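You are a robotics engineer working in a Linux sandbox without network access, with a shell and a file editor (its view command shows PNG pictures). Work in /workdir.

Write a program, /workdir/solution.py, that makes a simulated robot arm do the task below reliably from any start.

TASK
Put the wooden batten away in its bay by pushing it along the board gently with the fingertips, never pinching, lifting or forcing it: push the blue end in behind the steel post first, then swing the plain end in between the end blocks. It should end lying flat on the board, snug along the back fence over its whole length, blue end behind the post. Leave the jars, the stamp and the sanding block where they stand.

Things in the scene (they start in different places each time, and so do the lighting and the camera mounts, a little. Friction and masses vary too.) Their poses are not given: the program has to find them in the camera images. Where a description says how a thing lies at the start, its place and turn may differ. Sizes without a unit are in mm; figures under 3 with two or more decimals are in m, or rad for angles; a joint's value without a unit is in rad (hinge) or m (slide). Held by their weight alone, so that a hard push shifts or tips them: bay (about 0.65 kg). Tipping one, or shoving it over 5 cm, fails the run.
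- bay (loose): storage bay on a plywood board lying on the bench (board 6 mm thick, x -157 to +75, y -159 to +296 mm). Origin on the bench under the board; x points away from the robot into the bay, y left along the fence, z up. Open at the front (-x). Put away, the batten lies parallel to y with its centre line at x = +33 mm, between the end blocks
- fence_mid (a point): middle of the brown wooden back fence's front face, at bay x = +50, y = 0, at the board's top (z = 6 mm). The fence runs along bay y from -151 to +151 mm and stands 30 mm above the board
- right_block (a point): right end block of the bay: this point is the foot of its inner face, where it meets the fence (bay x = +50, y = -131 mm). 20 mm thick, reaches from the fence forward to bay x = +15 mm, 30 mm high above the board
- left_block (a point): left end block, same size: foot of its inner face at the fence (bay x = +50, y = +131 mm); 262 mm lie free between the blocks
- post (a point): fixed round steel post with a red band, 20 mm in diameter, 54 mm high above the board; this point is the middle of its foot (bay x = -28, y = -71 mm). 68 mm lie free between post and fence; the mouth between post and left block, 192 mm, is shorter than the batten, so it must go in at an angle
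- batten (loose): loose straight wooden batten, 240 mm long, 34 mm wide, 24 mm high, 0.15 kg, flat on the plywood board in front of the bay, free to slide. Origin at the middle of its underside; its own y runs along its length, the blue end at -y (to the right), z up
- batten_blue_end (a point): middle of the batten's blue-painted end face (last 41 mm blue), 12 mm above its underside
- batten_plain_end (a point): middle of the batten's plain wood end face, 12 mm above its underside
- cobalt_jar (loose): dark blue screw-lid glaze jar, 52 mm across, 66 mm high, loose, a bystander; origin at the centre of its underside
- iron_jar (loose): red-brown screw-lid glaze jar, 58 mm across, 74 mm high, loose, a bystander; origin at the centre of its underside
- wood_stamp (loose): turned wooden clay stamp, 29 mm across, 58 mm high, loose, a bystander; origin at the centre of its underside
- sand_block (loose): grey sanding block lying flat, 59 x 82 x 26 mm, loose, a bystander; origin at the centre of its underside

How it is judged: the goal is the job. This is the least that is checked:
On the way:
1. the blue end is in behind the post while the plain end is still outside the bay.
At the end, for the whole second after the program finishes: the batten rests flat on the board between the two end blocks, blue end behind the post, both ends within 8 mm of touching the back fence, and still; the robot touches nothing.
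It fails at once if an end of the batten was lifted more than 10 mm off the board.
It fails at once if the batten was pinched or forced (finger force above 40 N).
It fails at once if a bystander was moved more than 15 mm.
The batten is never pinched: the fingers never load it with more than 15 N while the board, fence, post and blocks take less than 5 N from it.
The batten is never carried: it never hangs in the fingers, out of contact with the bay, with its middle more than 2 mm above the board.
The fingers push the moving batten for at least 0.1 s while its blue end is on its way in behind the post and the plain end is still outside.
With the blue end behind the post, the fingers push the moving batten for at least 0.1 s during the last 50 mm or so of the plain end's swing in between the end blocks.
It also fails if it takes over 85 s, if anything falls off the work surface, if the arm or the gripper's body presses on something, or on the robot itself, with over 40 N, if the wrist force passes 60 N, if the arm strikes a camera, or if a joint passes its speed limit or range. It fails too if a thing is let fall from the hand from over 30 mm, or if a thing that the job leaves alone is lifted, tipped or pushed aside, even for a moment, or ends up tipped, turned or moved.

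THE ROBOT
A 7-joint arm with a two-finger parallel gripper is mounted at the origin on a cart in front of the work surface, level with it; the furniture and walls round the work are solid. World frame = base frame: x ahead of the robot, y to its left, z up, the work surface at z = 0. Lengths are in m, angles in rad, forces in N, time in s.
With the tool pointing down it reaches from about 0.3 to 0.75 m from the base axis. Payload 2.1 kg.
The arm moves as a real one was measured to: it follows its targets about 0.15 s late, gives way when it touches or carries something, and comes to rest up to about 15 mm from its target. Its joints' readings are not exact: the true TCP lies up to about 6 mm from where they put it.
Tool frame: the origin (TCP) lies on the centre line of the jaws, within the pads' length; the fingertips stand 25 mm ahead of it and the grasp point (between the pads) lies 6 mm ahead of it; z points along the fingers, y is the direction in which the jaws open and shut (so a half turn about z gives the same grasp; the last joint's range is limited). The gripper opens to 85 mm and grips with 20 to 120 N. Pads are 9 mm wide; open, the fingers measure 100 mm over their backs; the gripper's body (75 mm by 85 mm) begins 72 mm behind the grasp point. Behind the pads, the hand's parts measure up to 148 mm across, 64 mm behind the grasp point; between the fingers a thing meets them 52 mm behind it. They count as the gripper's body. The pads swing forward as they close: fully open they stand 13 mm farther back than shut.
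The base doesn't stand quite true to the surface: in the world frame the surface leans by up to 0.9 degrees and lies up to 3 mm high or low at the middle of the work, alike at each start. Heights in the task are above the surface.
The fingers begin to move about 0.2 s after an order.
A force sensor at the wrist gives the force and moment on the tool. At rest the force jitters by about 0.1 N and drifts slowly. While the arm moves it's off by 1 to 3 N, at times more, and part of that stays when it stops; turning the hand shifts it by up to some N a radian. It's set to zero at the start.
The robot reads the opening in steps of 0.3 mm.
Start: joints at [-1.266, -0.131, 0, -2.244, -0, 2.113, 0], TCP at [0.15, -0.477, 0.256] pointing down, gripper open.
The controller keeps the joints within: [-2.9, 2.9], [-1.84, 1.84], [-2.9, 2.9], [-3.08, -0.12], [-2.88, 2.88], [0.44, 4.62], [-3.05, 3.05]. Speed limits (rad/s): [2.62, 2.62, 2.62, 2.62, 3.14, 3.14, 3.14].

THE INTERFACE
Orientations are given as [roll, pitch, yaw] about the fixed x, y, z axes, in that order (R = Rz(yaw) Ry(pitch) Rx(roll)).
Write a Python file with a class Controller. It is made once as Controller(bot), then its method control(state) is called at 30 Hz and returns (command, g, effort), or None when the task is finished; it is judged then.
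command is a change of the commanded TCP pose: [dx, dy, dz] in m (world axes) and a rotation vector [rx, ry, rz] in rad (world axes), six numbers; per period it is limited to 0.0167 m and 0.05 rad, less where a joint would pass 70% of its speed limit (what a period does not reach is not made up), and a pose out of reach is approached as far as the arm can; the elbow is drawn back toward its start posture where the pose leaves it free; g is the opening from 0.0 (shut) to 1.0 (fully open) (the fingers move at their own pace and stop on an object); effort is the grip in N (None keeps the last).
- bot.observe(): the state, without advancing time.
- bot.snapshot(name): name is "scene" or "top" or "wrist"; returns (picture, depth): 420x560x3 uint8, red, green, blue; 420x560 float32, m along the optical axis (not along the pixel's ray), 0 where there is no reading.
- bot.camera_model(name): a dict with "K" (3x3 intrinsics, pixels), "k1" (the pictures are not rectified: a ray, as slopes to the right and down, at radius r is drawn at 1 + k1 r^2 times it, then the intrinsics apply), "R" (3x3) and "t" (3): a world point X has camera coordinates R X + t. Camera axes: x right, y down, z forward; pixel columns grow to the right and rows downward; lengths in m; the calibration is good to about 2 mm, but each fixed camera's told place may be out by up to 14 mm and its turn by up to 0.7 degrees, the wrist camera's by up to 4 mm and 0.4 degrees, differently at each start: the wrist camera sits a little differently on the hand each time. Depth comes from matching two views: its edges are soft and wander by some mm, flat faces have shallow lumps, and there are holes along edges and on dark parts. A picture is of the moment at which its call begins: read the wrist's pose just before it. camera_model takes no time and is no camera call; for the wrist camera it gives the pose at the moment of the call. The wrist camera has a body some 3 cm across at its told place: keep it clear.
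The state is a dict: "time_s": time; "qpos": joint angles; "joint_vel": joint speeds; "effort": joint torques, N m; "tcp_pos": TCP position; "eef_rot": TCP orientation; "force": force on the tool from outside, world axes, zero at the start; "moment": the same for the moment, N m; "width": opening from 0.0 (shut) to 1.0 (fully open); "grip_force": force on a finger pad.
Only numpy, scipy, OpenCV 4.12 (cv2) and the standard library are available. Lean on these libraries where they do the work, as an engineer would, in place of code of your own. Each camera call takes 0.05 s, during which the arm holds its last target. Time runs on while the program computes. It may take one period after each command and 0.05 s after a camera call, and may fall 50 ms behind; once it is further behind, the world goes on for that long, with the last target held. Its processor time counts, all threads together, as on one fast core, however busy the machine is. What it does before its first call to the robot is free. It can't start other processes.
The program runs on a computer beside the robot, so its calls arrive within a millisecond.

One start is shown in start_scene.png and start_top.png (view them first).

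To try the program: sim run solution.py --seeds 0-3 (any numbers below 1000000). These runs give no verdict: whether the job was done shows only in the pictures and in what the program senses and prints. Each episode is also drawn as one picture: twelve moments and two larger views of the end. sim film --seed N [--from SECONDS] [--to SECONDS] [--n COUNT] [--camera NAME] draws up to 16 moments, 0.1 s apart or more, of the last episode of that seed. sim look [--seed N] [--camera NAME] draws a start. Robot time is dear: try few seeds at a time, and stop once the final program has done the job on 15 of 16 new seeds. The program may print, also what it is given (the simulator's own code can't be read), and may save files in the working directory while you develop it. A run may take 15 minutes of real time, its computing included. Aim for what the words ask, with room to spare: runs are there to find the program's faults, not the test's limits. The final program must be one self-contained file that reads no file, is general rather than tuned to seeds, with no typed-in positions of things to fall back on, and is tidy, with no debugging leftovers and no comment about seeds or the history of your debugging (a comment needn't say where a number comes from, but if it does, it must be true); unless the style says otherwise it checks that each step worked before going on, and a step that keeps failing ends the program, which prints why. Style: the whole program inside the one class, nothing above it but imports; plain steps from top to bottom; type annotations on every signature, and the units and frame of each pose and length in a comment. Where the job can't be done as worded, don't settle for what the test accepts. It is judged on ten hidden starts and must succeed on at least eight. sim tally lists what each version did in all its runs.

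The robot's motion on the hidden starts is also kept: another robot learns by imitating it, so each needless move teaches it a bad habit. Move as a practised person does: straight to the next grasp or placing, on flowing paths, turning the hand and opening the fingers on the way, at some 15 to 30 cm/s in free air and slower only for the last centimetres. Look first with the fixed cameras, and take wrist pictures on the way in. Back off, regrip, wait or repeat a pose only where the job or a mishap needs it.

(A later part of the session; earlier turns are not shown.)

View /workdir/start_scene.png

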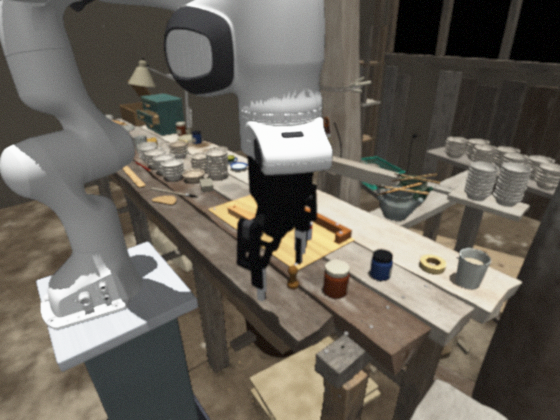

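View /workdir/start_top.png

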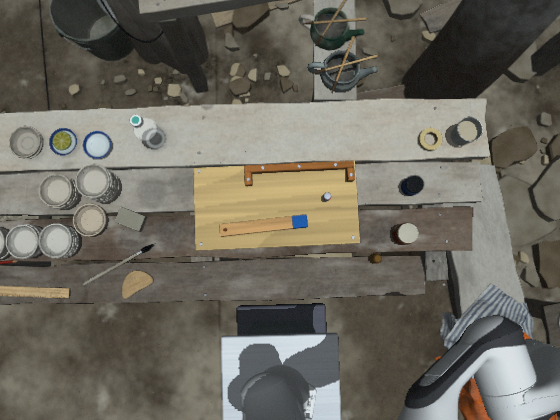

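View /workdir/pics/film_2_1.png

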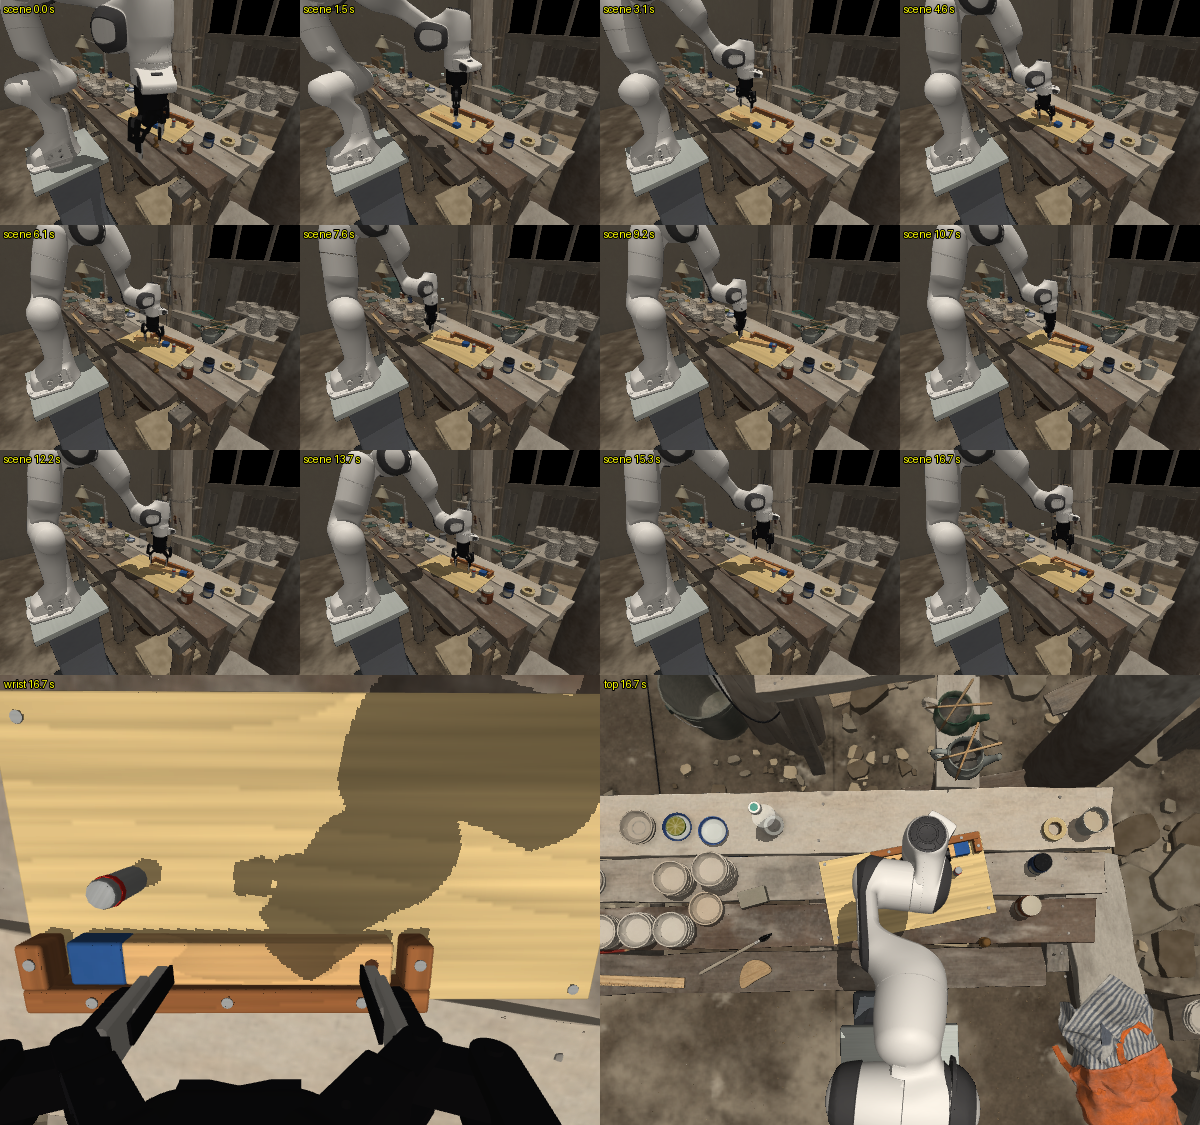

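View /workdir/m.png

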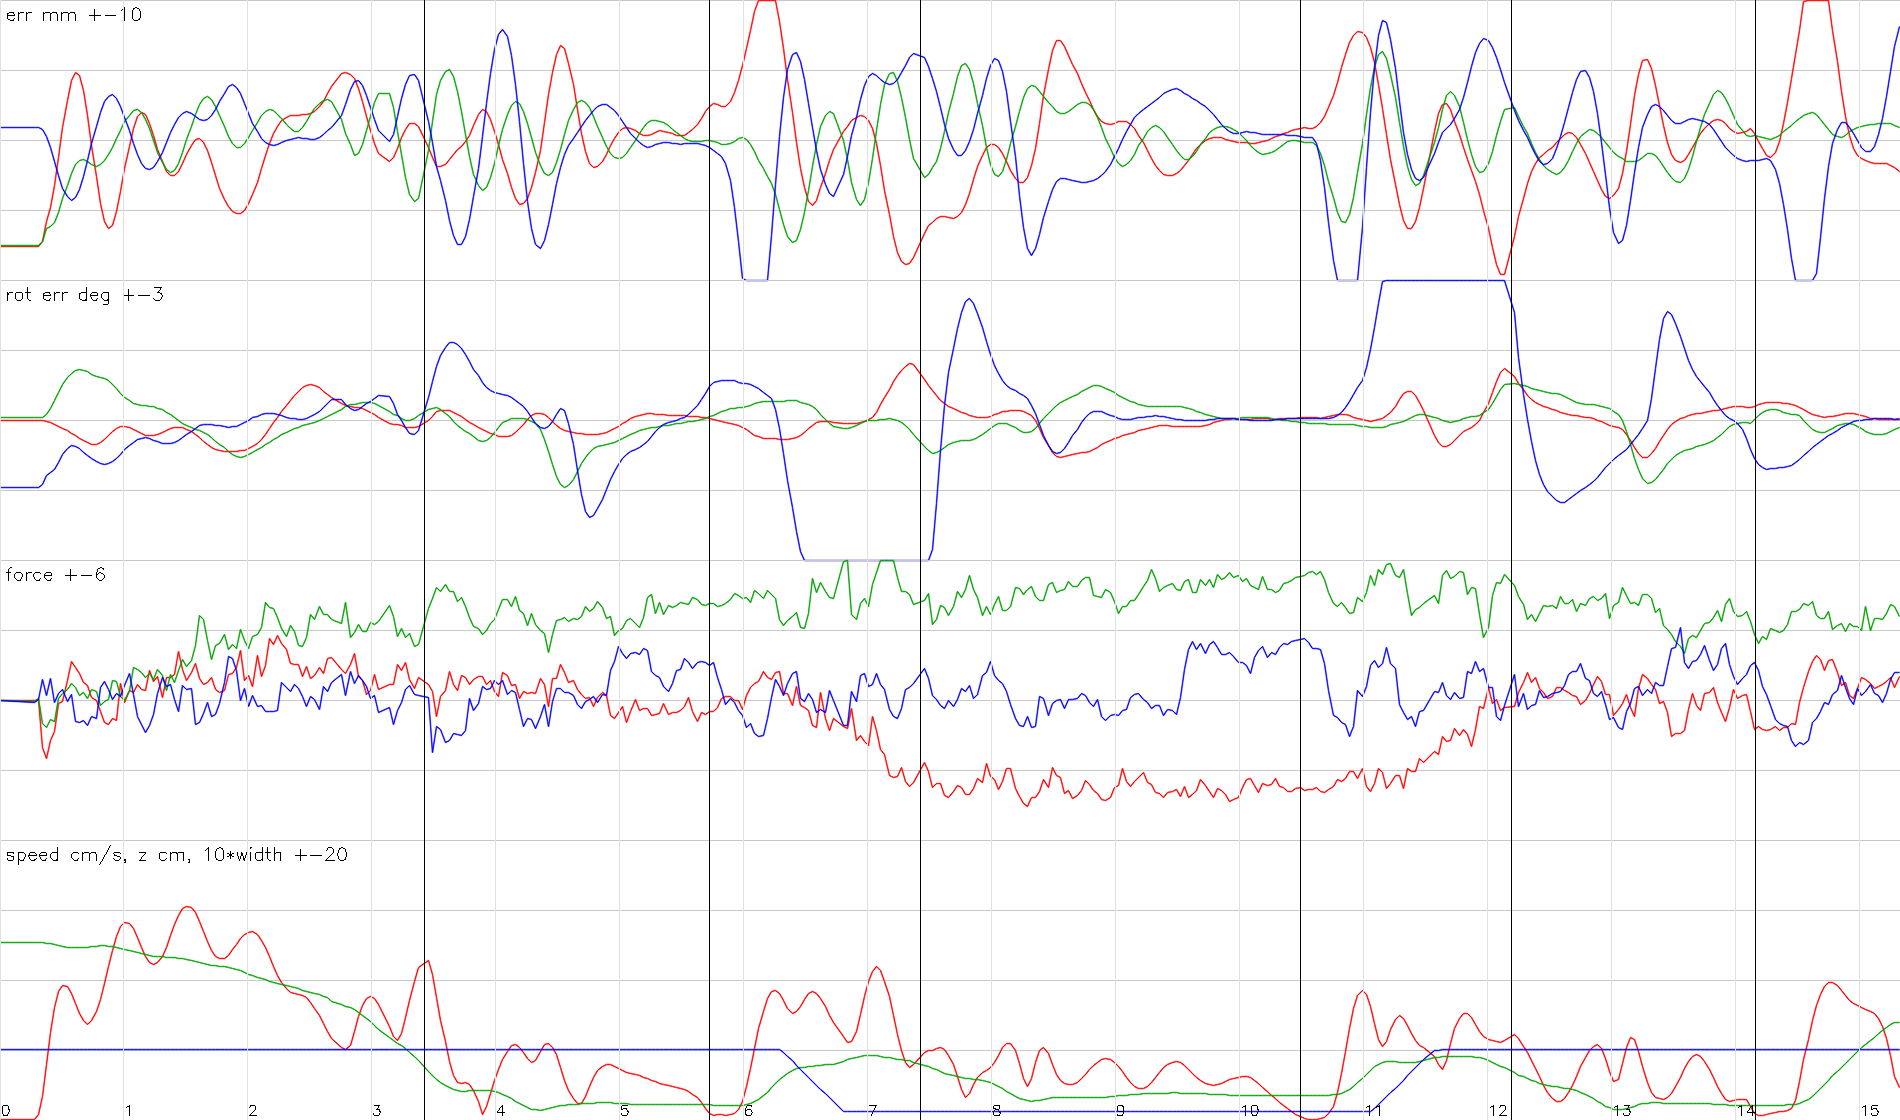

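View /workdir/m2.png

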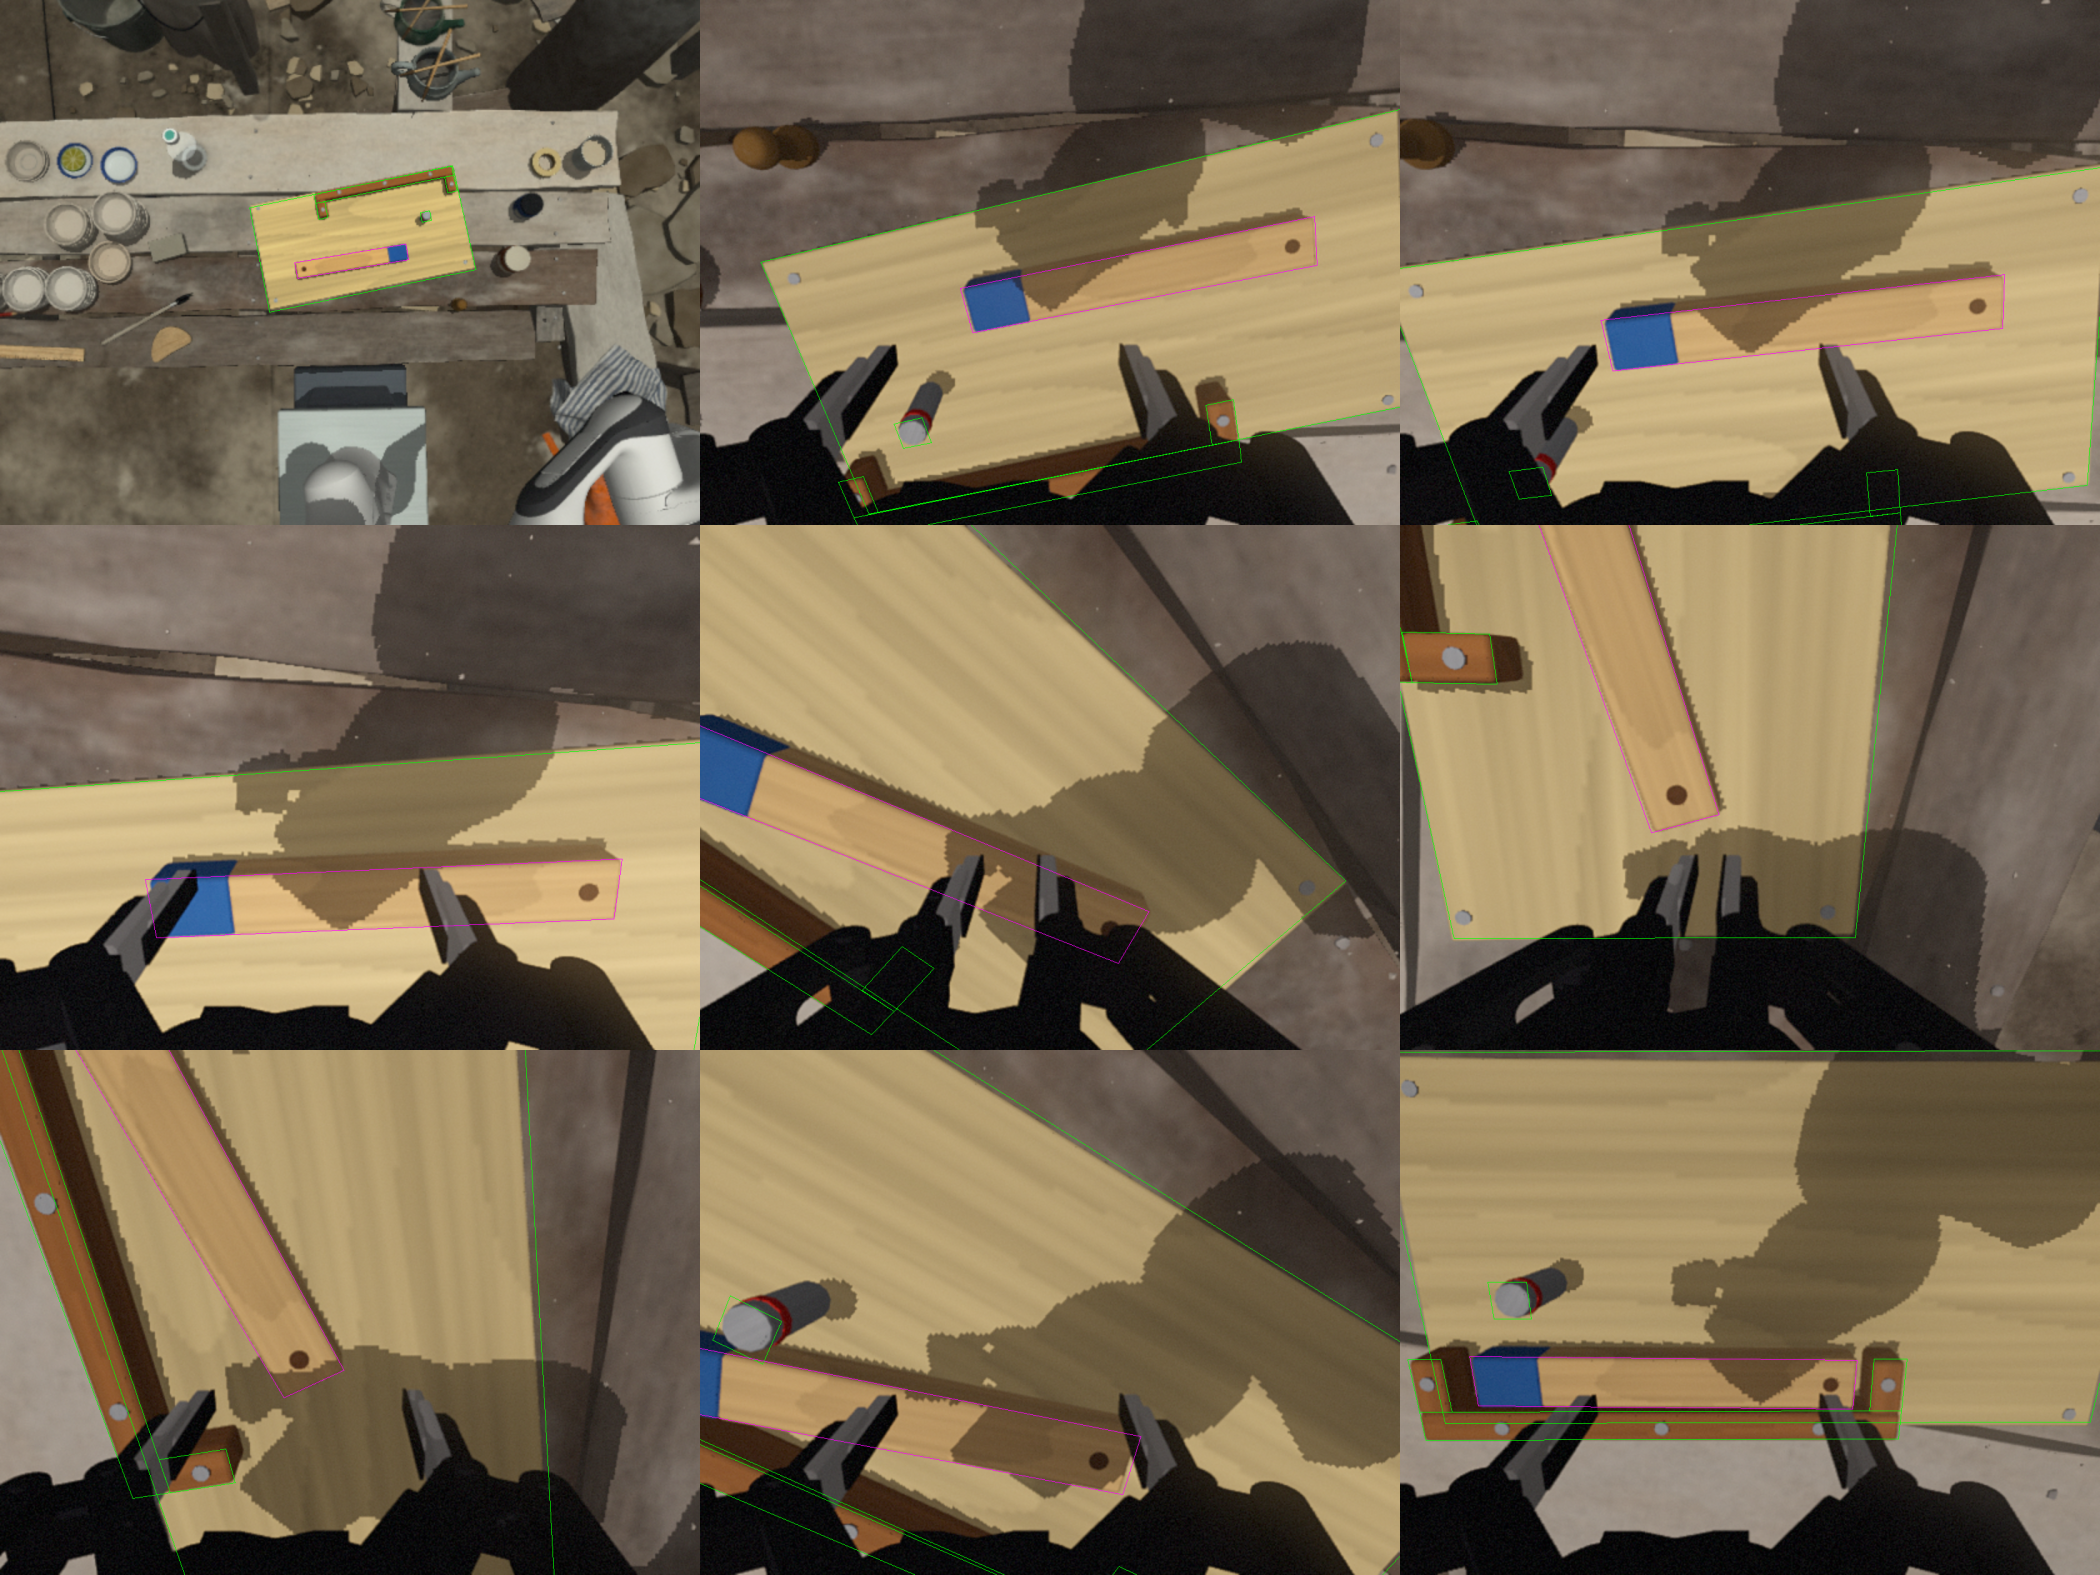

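```bash
cd /workdir; cat > idn.py <<'E'
import pickle,glob,numpy as np
from scipy.signal import savgol_filter as sg
np.set_printoptions(precision=4,suppress=True,linewidth=200)
DH=[(0,.333,0),(0,0,-1),(0,.316,1),(.0825,0,1),(-.0825,.384,-1),(0,0,1),(.088,0,1)]
def fk(q,tool=.107+.155):
    T=np.eye(4); ax=[];o=[]
    for (a,d,al),t in zip(DH,q):
        al*=np.pi/2; ca,sa,c,s=np.cos(al),np.sin(al),np.cos(t),np.sin(t)
        T=T@np.array([[c,-s,0,a],[s*ca,c*ca,-sa,-d*sa],[s*sa,c*sa,ca,d*ca],[0,0,0,1]]); ax.append(T[:3,2]);o.append(T[:3,3])
    p=T[:3,3]+tool*T[:3,2]; ax=np.array(ax)
    return p,np.vstack([np.cross(ax,p-np.array(o)).T,ax.T]),T
if __name__=='__main__':
  log,pics,ev=pickle.load(open(sorted(glob.glob('d/run*'))[0],'rb'))
  _,l2=pickle.load(open(sorted(glob.glob('d/probe*'))[0],'rb'))
  print(fk(log[0][0]['qpos'])[0],log[0][0]['tcp_pos'])
  for l in log[180:235:3]: print(round(l[0]['time_s'],2),np.degrees([l[2][3],l[0]['eef_rot'][2]]),l[0]['joint_vel'])
  for name,L in(('run',[(l[0],l[3]) for l in log]),('probe',l2[1:])):
    t=np.array([l[0]['time_s'] for l in L]); q=np.array([l[0]['qpos'] for l in L]); v=np.array([l[0]['joint_vel'] for l in L]); P=np.array([l[0]['tcp_pos'] for l in L]); S=np.array([l[1] for l in L])
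    a=np.gradient(v,t,axis=0); J=np.array([fk(x)[1][:3,:6] for x in q])
    for dl in(0,.03,.06,.09):
      e=np.array([np.interp(t-dl,t,c) for c in S.T]).T-P
      for vs in(.003,.02):
        A=np.concatenate([J*f[:,None,:6] for f in(v,a,np.tanh(v/vs))],2).reshape(-1,18)
        x=np.linalg.solve(A.T@A+1e-3*np.eye(18),A.T@e.ravel()); print(name,dl,vs,(A@x-e.ravel()).std().round(4),x.reshape(3,6).round(3).tolist())
  for nm,(rec,*_) in (('s1',pics[1]),):
    import cv2; cv2.imwrite('m.png',cv2.resize(rec[3][250:380,60:460,::-1],None,fx=4,fy=4))
    print(rec[3][300:304,115:150:2].max(-1))
E
python3 idn.py
```

```text
[ 0.1499 -0.4765  0.2675] [ 0.1499 -0.4764  0.2561]
6.39 [40.1997 29.3889] [ 0.0891 -0.4327  0.0722 -0.3207  0.1315 -0.1076 -0.541 ]
6.49 [48.1291 34.2032] [ 0.1434 -0.1993  0.1717 -0.2088  0.0793  0.     -0.8216]
6.59 [56.4983 41.1428] [ 0.1604 -0.047   0.1944 -0.0246  0.0475 -0.0017 -1.0069]
6.69 [64.5657 48.9546] [ 0.1283 -0.0741  0.1598  0.007   0.0425 -0.054  -1.1512]
6.84 [76.9349 60.6443] [ 0.0905 -0.1568  0.0931  0.0007  0.0528 -0.1534 -0.8929]
6.94 [85.6404 66.8061] [ 0.1582 -0.1023  0.1476 -0.0058  0.0041 -0.1173 -0.9184]
7.04 [94.1511 74.3234] [ 0.2496 -0.0007  0.1798 -0.0479 -0.0002 -0.0044 -0.9576]
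7.14 [101.9848  82.4107] [ 0.2485  0.0004  0.1375 -0.0939  0.0004 -0.0007 -1.0453]
7.24 [108.6593  90.5764] [ 0.1684  0.0121  0.0619 -0.0522  0.0003 -0.0002 -1.1885]
7.34 [113.6926  98.6384] [ 0.1034  0.0768  0.0245  0.0013  0.0015  0.0607 -1.2751]
7.49 [116.9206 110.268 ] [ 0.0897  0.1833  0.035  -0.0002 -0.0505  0.216  -0.8668]
7.59 [116.9915 115.8714] [ 0.1363  0.1996  0.0097 -0.     -0.1797  0.2316 -0.5007]
7.69 [116.6134 118.5977] [ 0.1145  0.1656  0.0001  0.0346 -0.1412  0.1441 -0.    ]
7.79 [116.5677 119.2891] [ 0.0984  0.1006 -0.1089  0.0593 -0.0249  0.0605  0.0012]
7.89 [116.5677 118.8413] [ 0.0777  0.0764 -0.1861  0.034  -0.0342  0.0608  0.0668]
7.99 [116.5677 117.9786] [ 0.1003  0.1479 -0.1888 -0.0002 -0.0944  0.1429  0.1337]
8.09 [116.5677 117.4136] [ 0.1436  0.2552 -0.1558 -0.0005 -0.1059  0.2383  0.145 ]
8.19 [116.5677 117.1897] [ 0.1352  0.26   -0.1279  0.0177 -0.0491  0.2335  0.0769]
8.29 [116.5677 117.0201] [ 0.0636  0.1226 -0.1194  0.0809 -0.0011  0.069   0.0001]
run 0 0.003 0.0046 [[0.151, 0.176, 0.133, 0.186, 0.129, 0.293], [0.012, 0.016, 0.011, 0.017, 0.026, 0.024], [0.002, 0.006, 0.004, 0.004, 0.028, -0.001]]
run 0 0.02 0.0045 [[0.15, 0.168, 0.122, 0.183, 0.091, 0.29], [0.012, 0.016, 0.011, 0.017, 0.025, 0.025], [0.002, 0.008, 0.006, 0.005, 0.033, 0.0]]
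run 0.03 0.003 0.0037 [[0.124, 0.162, 0.109, 0.169, 0.116, 0.276], [0.01, 0.013, 0.009, 0.014, 0.017, 0.021], [0.002, 0.006, 0.004, 0.004, 0.024, 0.0]]
run 0.03 0.02 0.0036 [[0.124, 0.155, 0.101, 0.165, 0.081, 0.272], [0.01, 0.013, 0.01, 0.014, 0.017, 0.021], [0.002, 0.007, 0.005, 0.005, 0.029, 0.002]]
run 0.06 0.003 0.0031 [[0.098, 0.146, 0.086, 0.152, 0.1, 0.257], [0.008, 0.011, 0.008, 0.011, 0.01, 0.017], [0.002, 0.005, 0.004, 0.004, 0.021, 0.002]]
run 0.06 0.02 0.003 [[0.097, 0.14, 0.08, 0.147, 0.068, 0.252], [0.008, 0.011, 0.008, 0.011, 0.009, 0.017], [0.002, 0.007, 0.005, 0.005, 0.026, 0.003]]
run 0.09 0.003 0.0027 [[0.07, 0.128, 0.062, 0.132, 0.083, 0.235], [0.007, 0.008, 0.006, 0.008, 0.002, 0.013], [0.001, 0.004, 0.003, 0.004, 0.018, 0.002]]
run 0.09 0.02 0.0026 [[0.068, 0.123, 0.057, 0.127, 0.053, 0.23], [0.007, 0.008, 0.006, 0.008, 0.002, 0.013], [0.002, 0.006, 0.004, 0.005, 0.023, 0.004]]
probe 0 0.003 0.0024 [[0.151, 0.184, 0.142, 0.173, 0.086, 0.252], [0.011, 0.017, 0.009, 0.012, -0.02, 0.015], [-0.003, 0.004, 0.001, 0.003, 0.0, 0.006]]
probe 0 0.02 0.0025 [[0.152, 0.181, 0.155, 0.172, 0.078, 0.256], [0.01, 0.018, 0.009, 0.012, -0.02, 0.015], [-0.004, 0.005, -0.001, 0.004, -0.002, 0.006]]
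probe 0.03 0.003 0.0023 [[0.121, 0.16, 0.112, 0.146, 0.072, 0.226], [0.007, 0.014, 0.006, 0.009, -0.018, 0.011], [-0.002, 0.004, 0.001, 0.003, -0.0, 0.006]]
probe 0.03 0.02 0.0024 [[0.121, 0.157, 0.124, 0.145, 0.066, 0.229], [0.007, 0.014, 0.007, 0.009, -0.018, 0.012], [-0.003, 0.005, -0.0, 0.003, -0.002, 0.006]]
probe 0.06 0.003 0.0023 [[0.09, 0.135, 0.082, 0.118, 0.056, 0.199], [0.005, 0.011, 0.004, 0.006, -0.016, 0.008], [-0.002, 0.003, 0.001, 0.003, -0.001, 0.006]]
probe 0.06 0.02 0.0023 [[0.091, 0.132, 0.094, 0.117, 0.052, 0.201], [0.005, 0.011, 0.004, 0.006, -0.016, 0.009], [-0.003, 0.004, -0.0, 0.003, -0.003, 0.006]]
probe 0.09 0.003 0.0022 [[0.06, 0.109, 0.054, 0.091, 0.036, 0.173], [0.003, 0.009, 0.002, 0.004, -0.014, 0.005], [-0.002, 0.003, 0.001, 0.003, -0.002, 0.006]]
probe 0.09 0.02 0.0022 [[0.06, 0.107, 0.066, 0.089, 0.034, 0.174], [0.003, 0.009, 0.003, 0.004, -0.013, 0.006], [-0.003, 0.004, -0.0, 0.003, -0.004, 0.007]]
[[112 104 106 102 106  95  94  96  98 106  67   8   7  15  13  15   9  18]
 [105 109 110 104 101  93  95  94 104 103  25   7  15  17  19  16  15  11]
 [106 102 106  97  97  91  93 100 109  89  13  23  22  19  19  21  18   3]
 [107 103 105  98  99  95  92 105 106  55  21  11  11  18  17   7  24  22]]
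```

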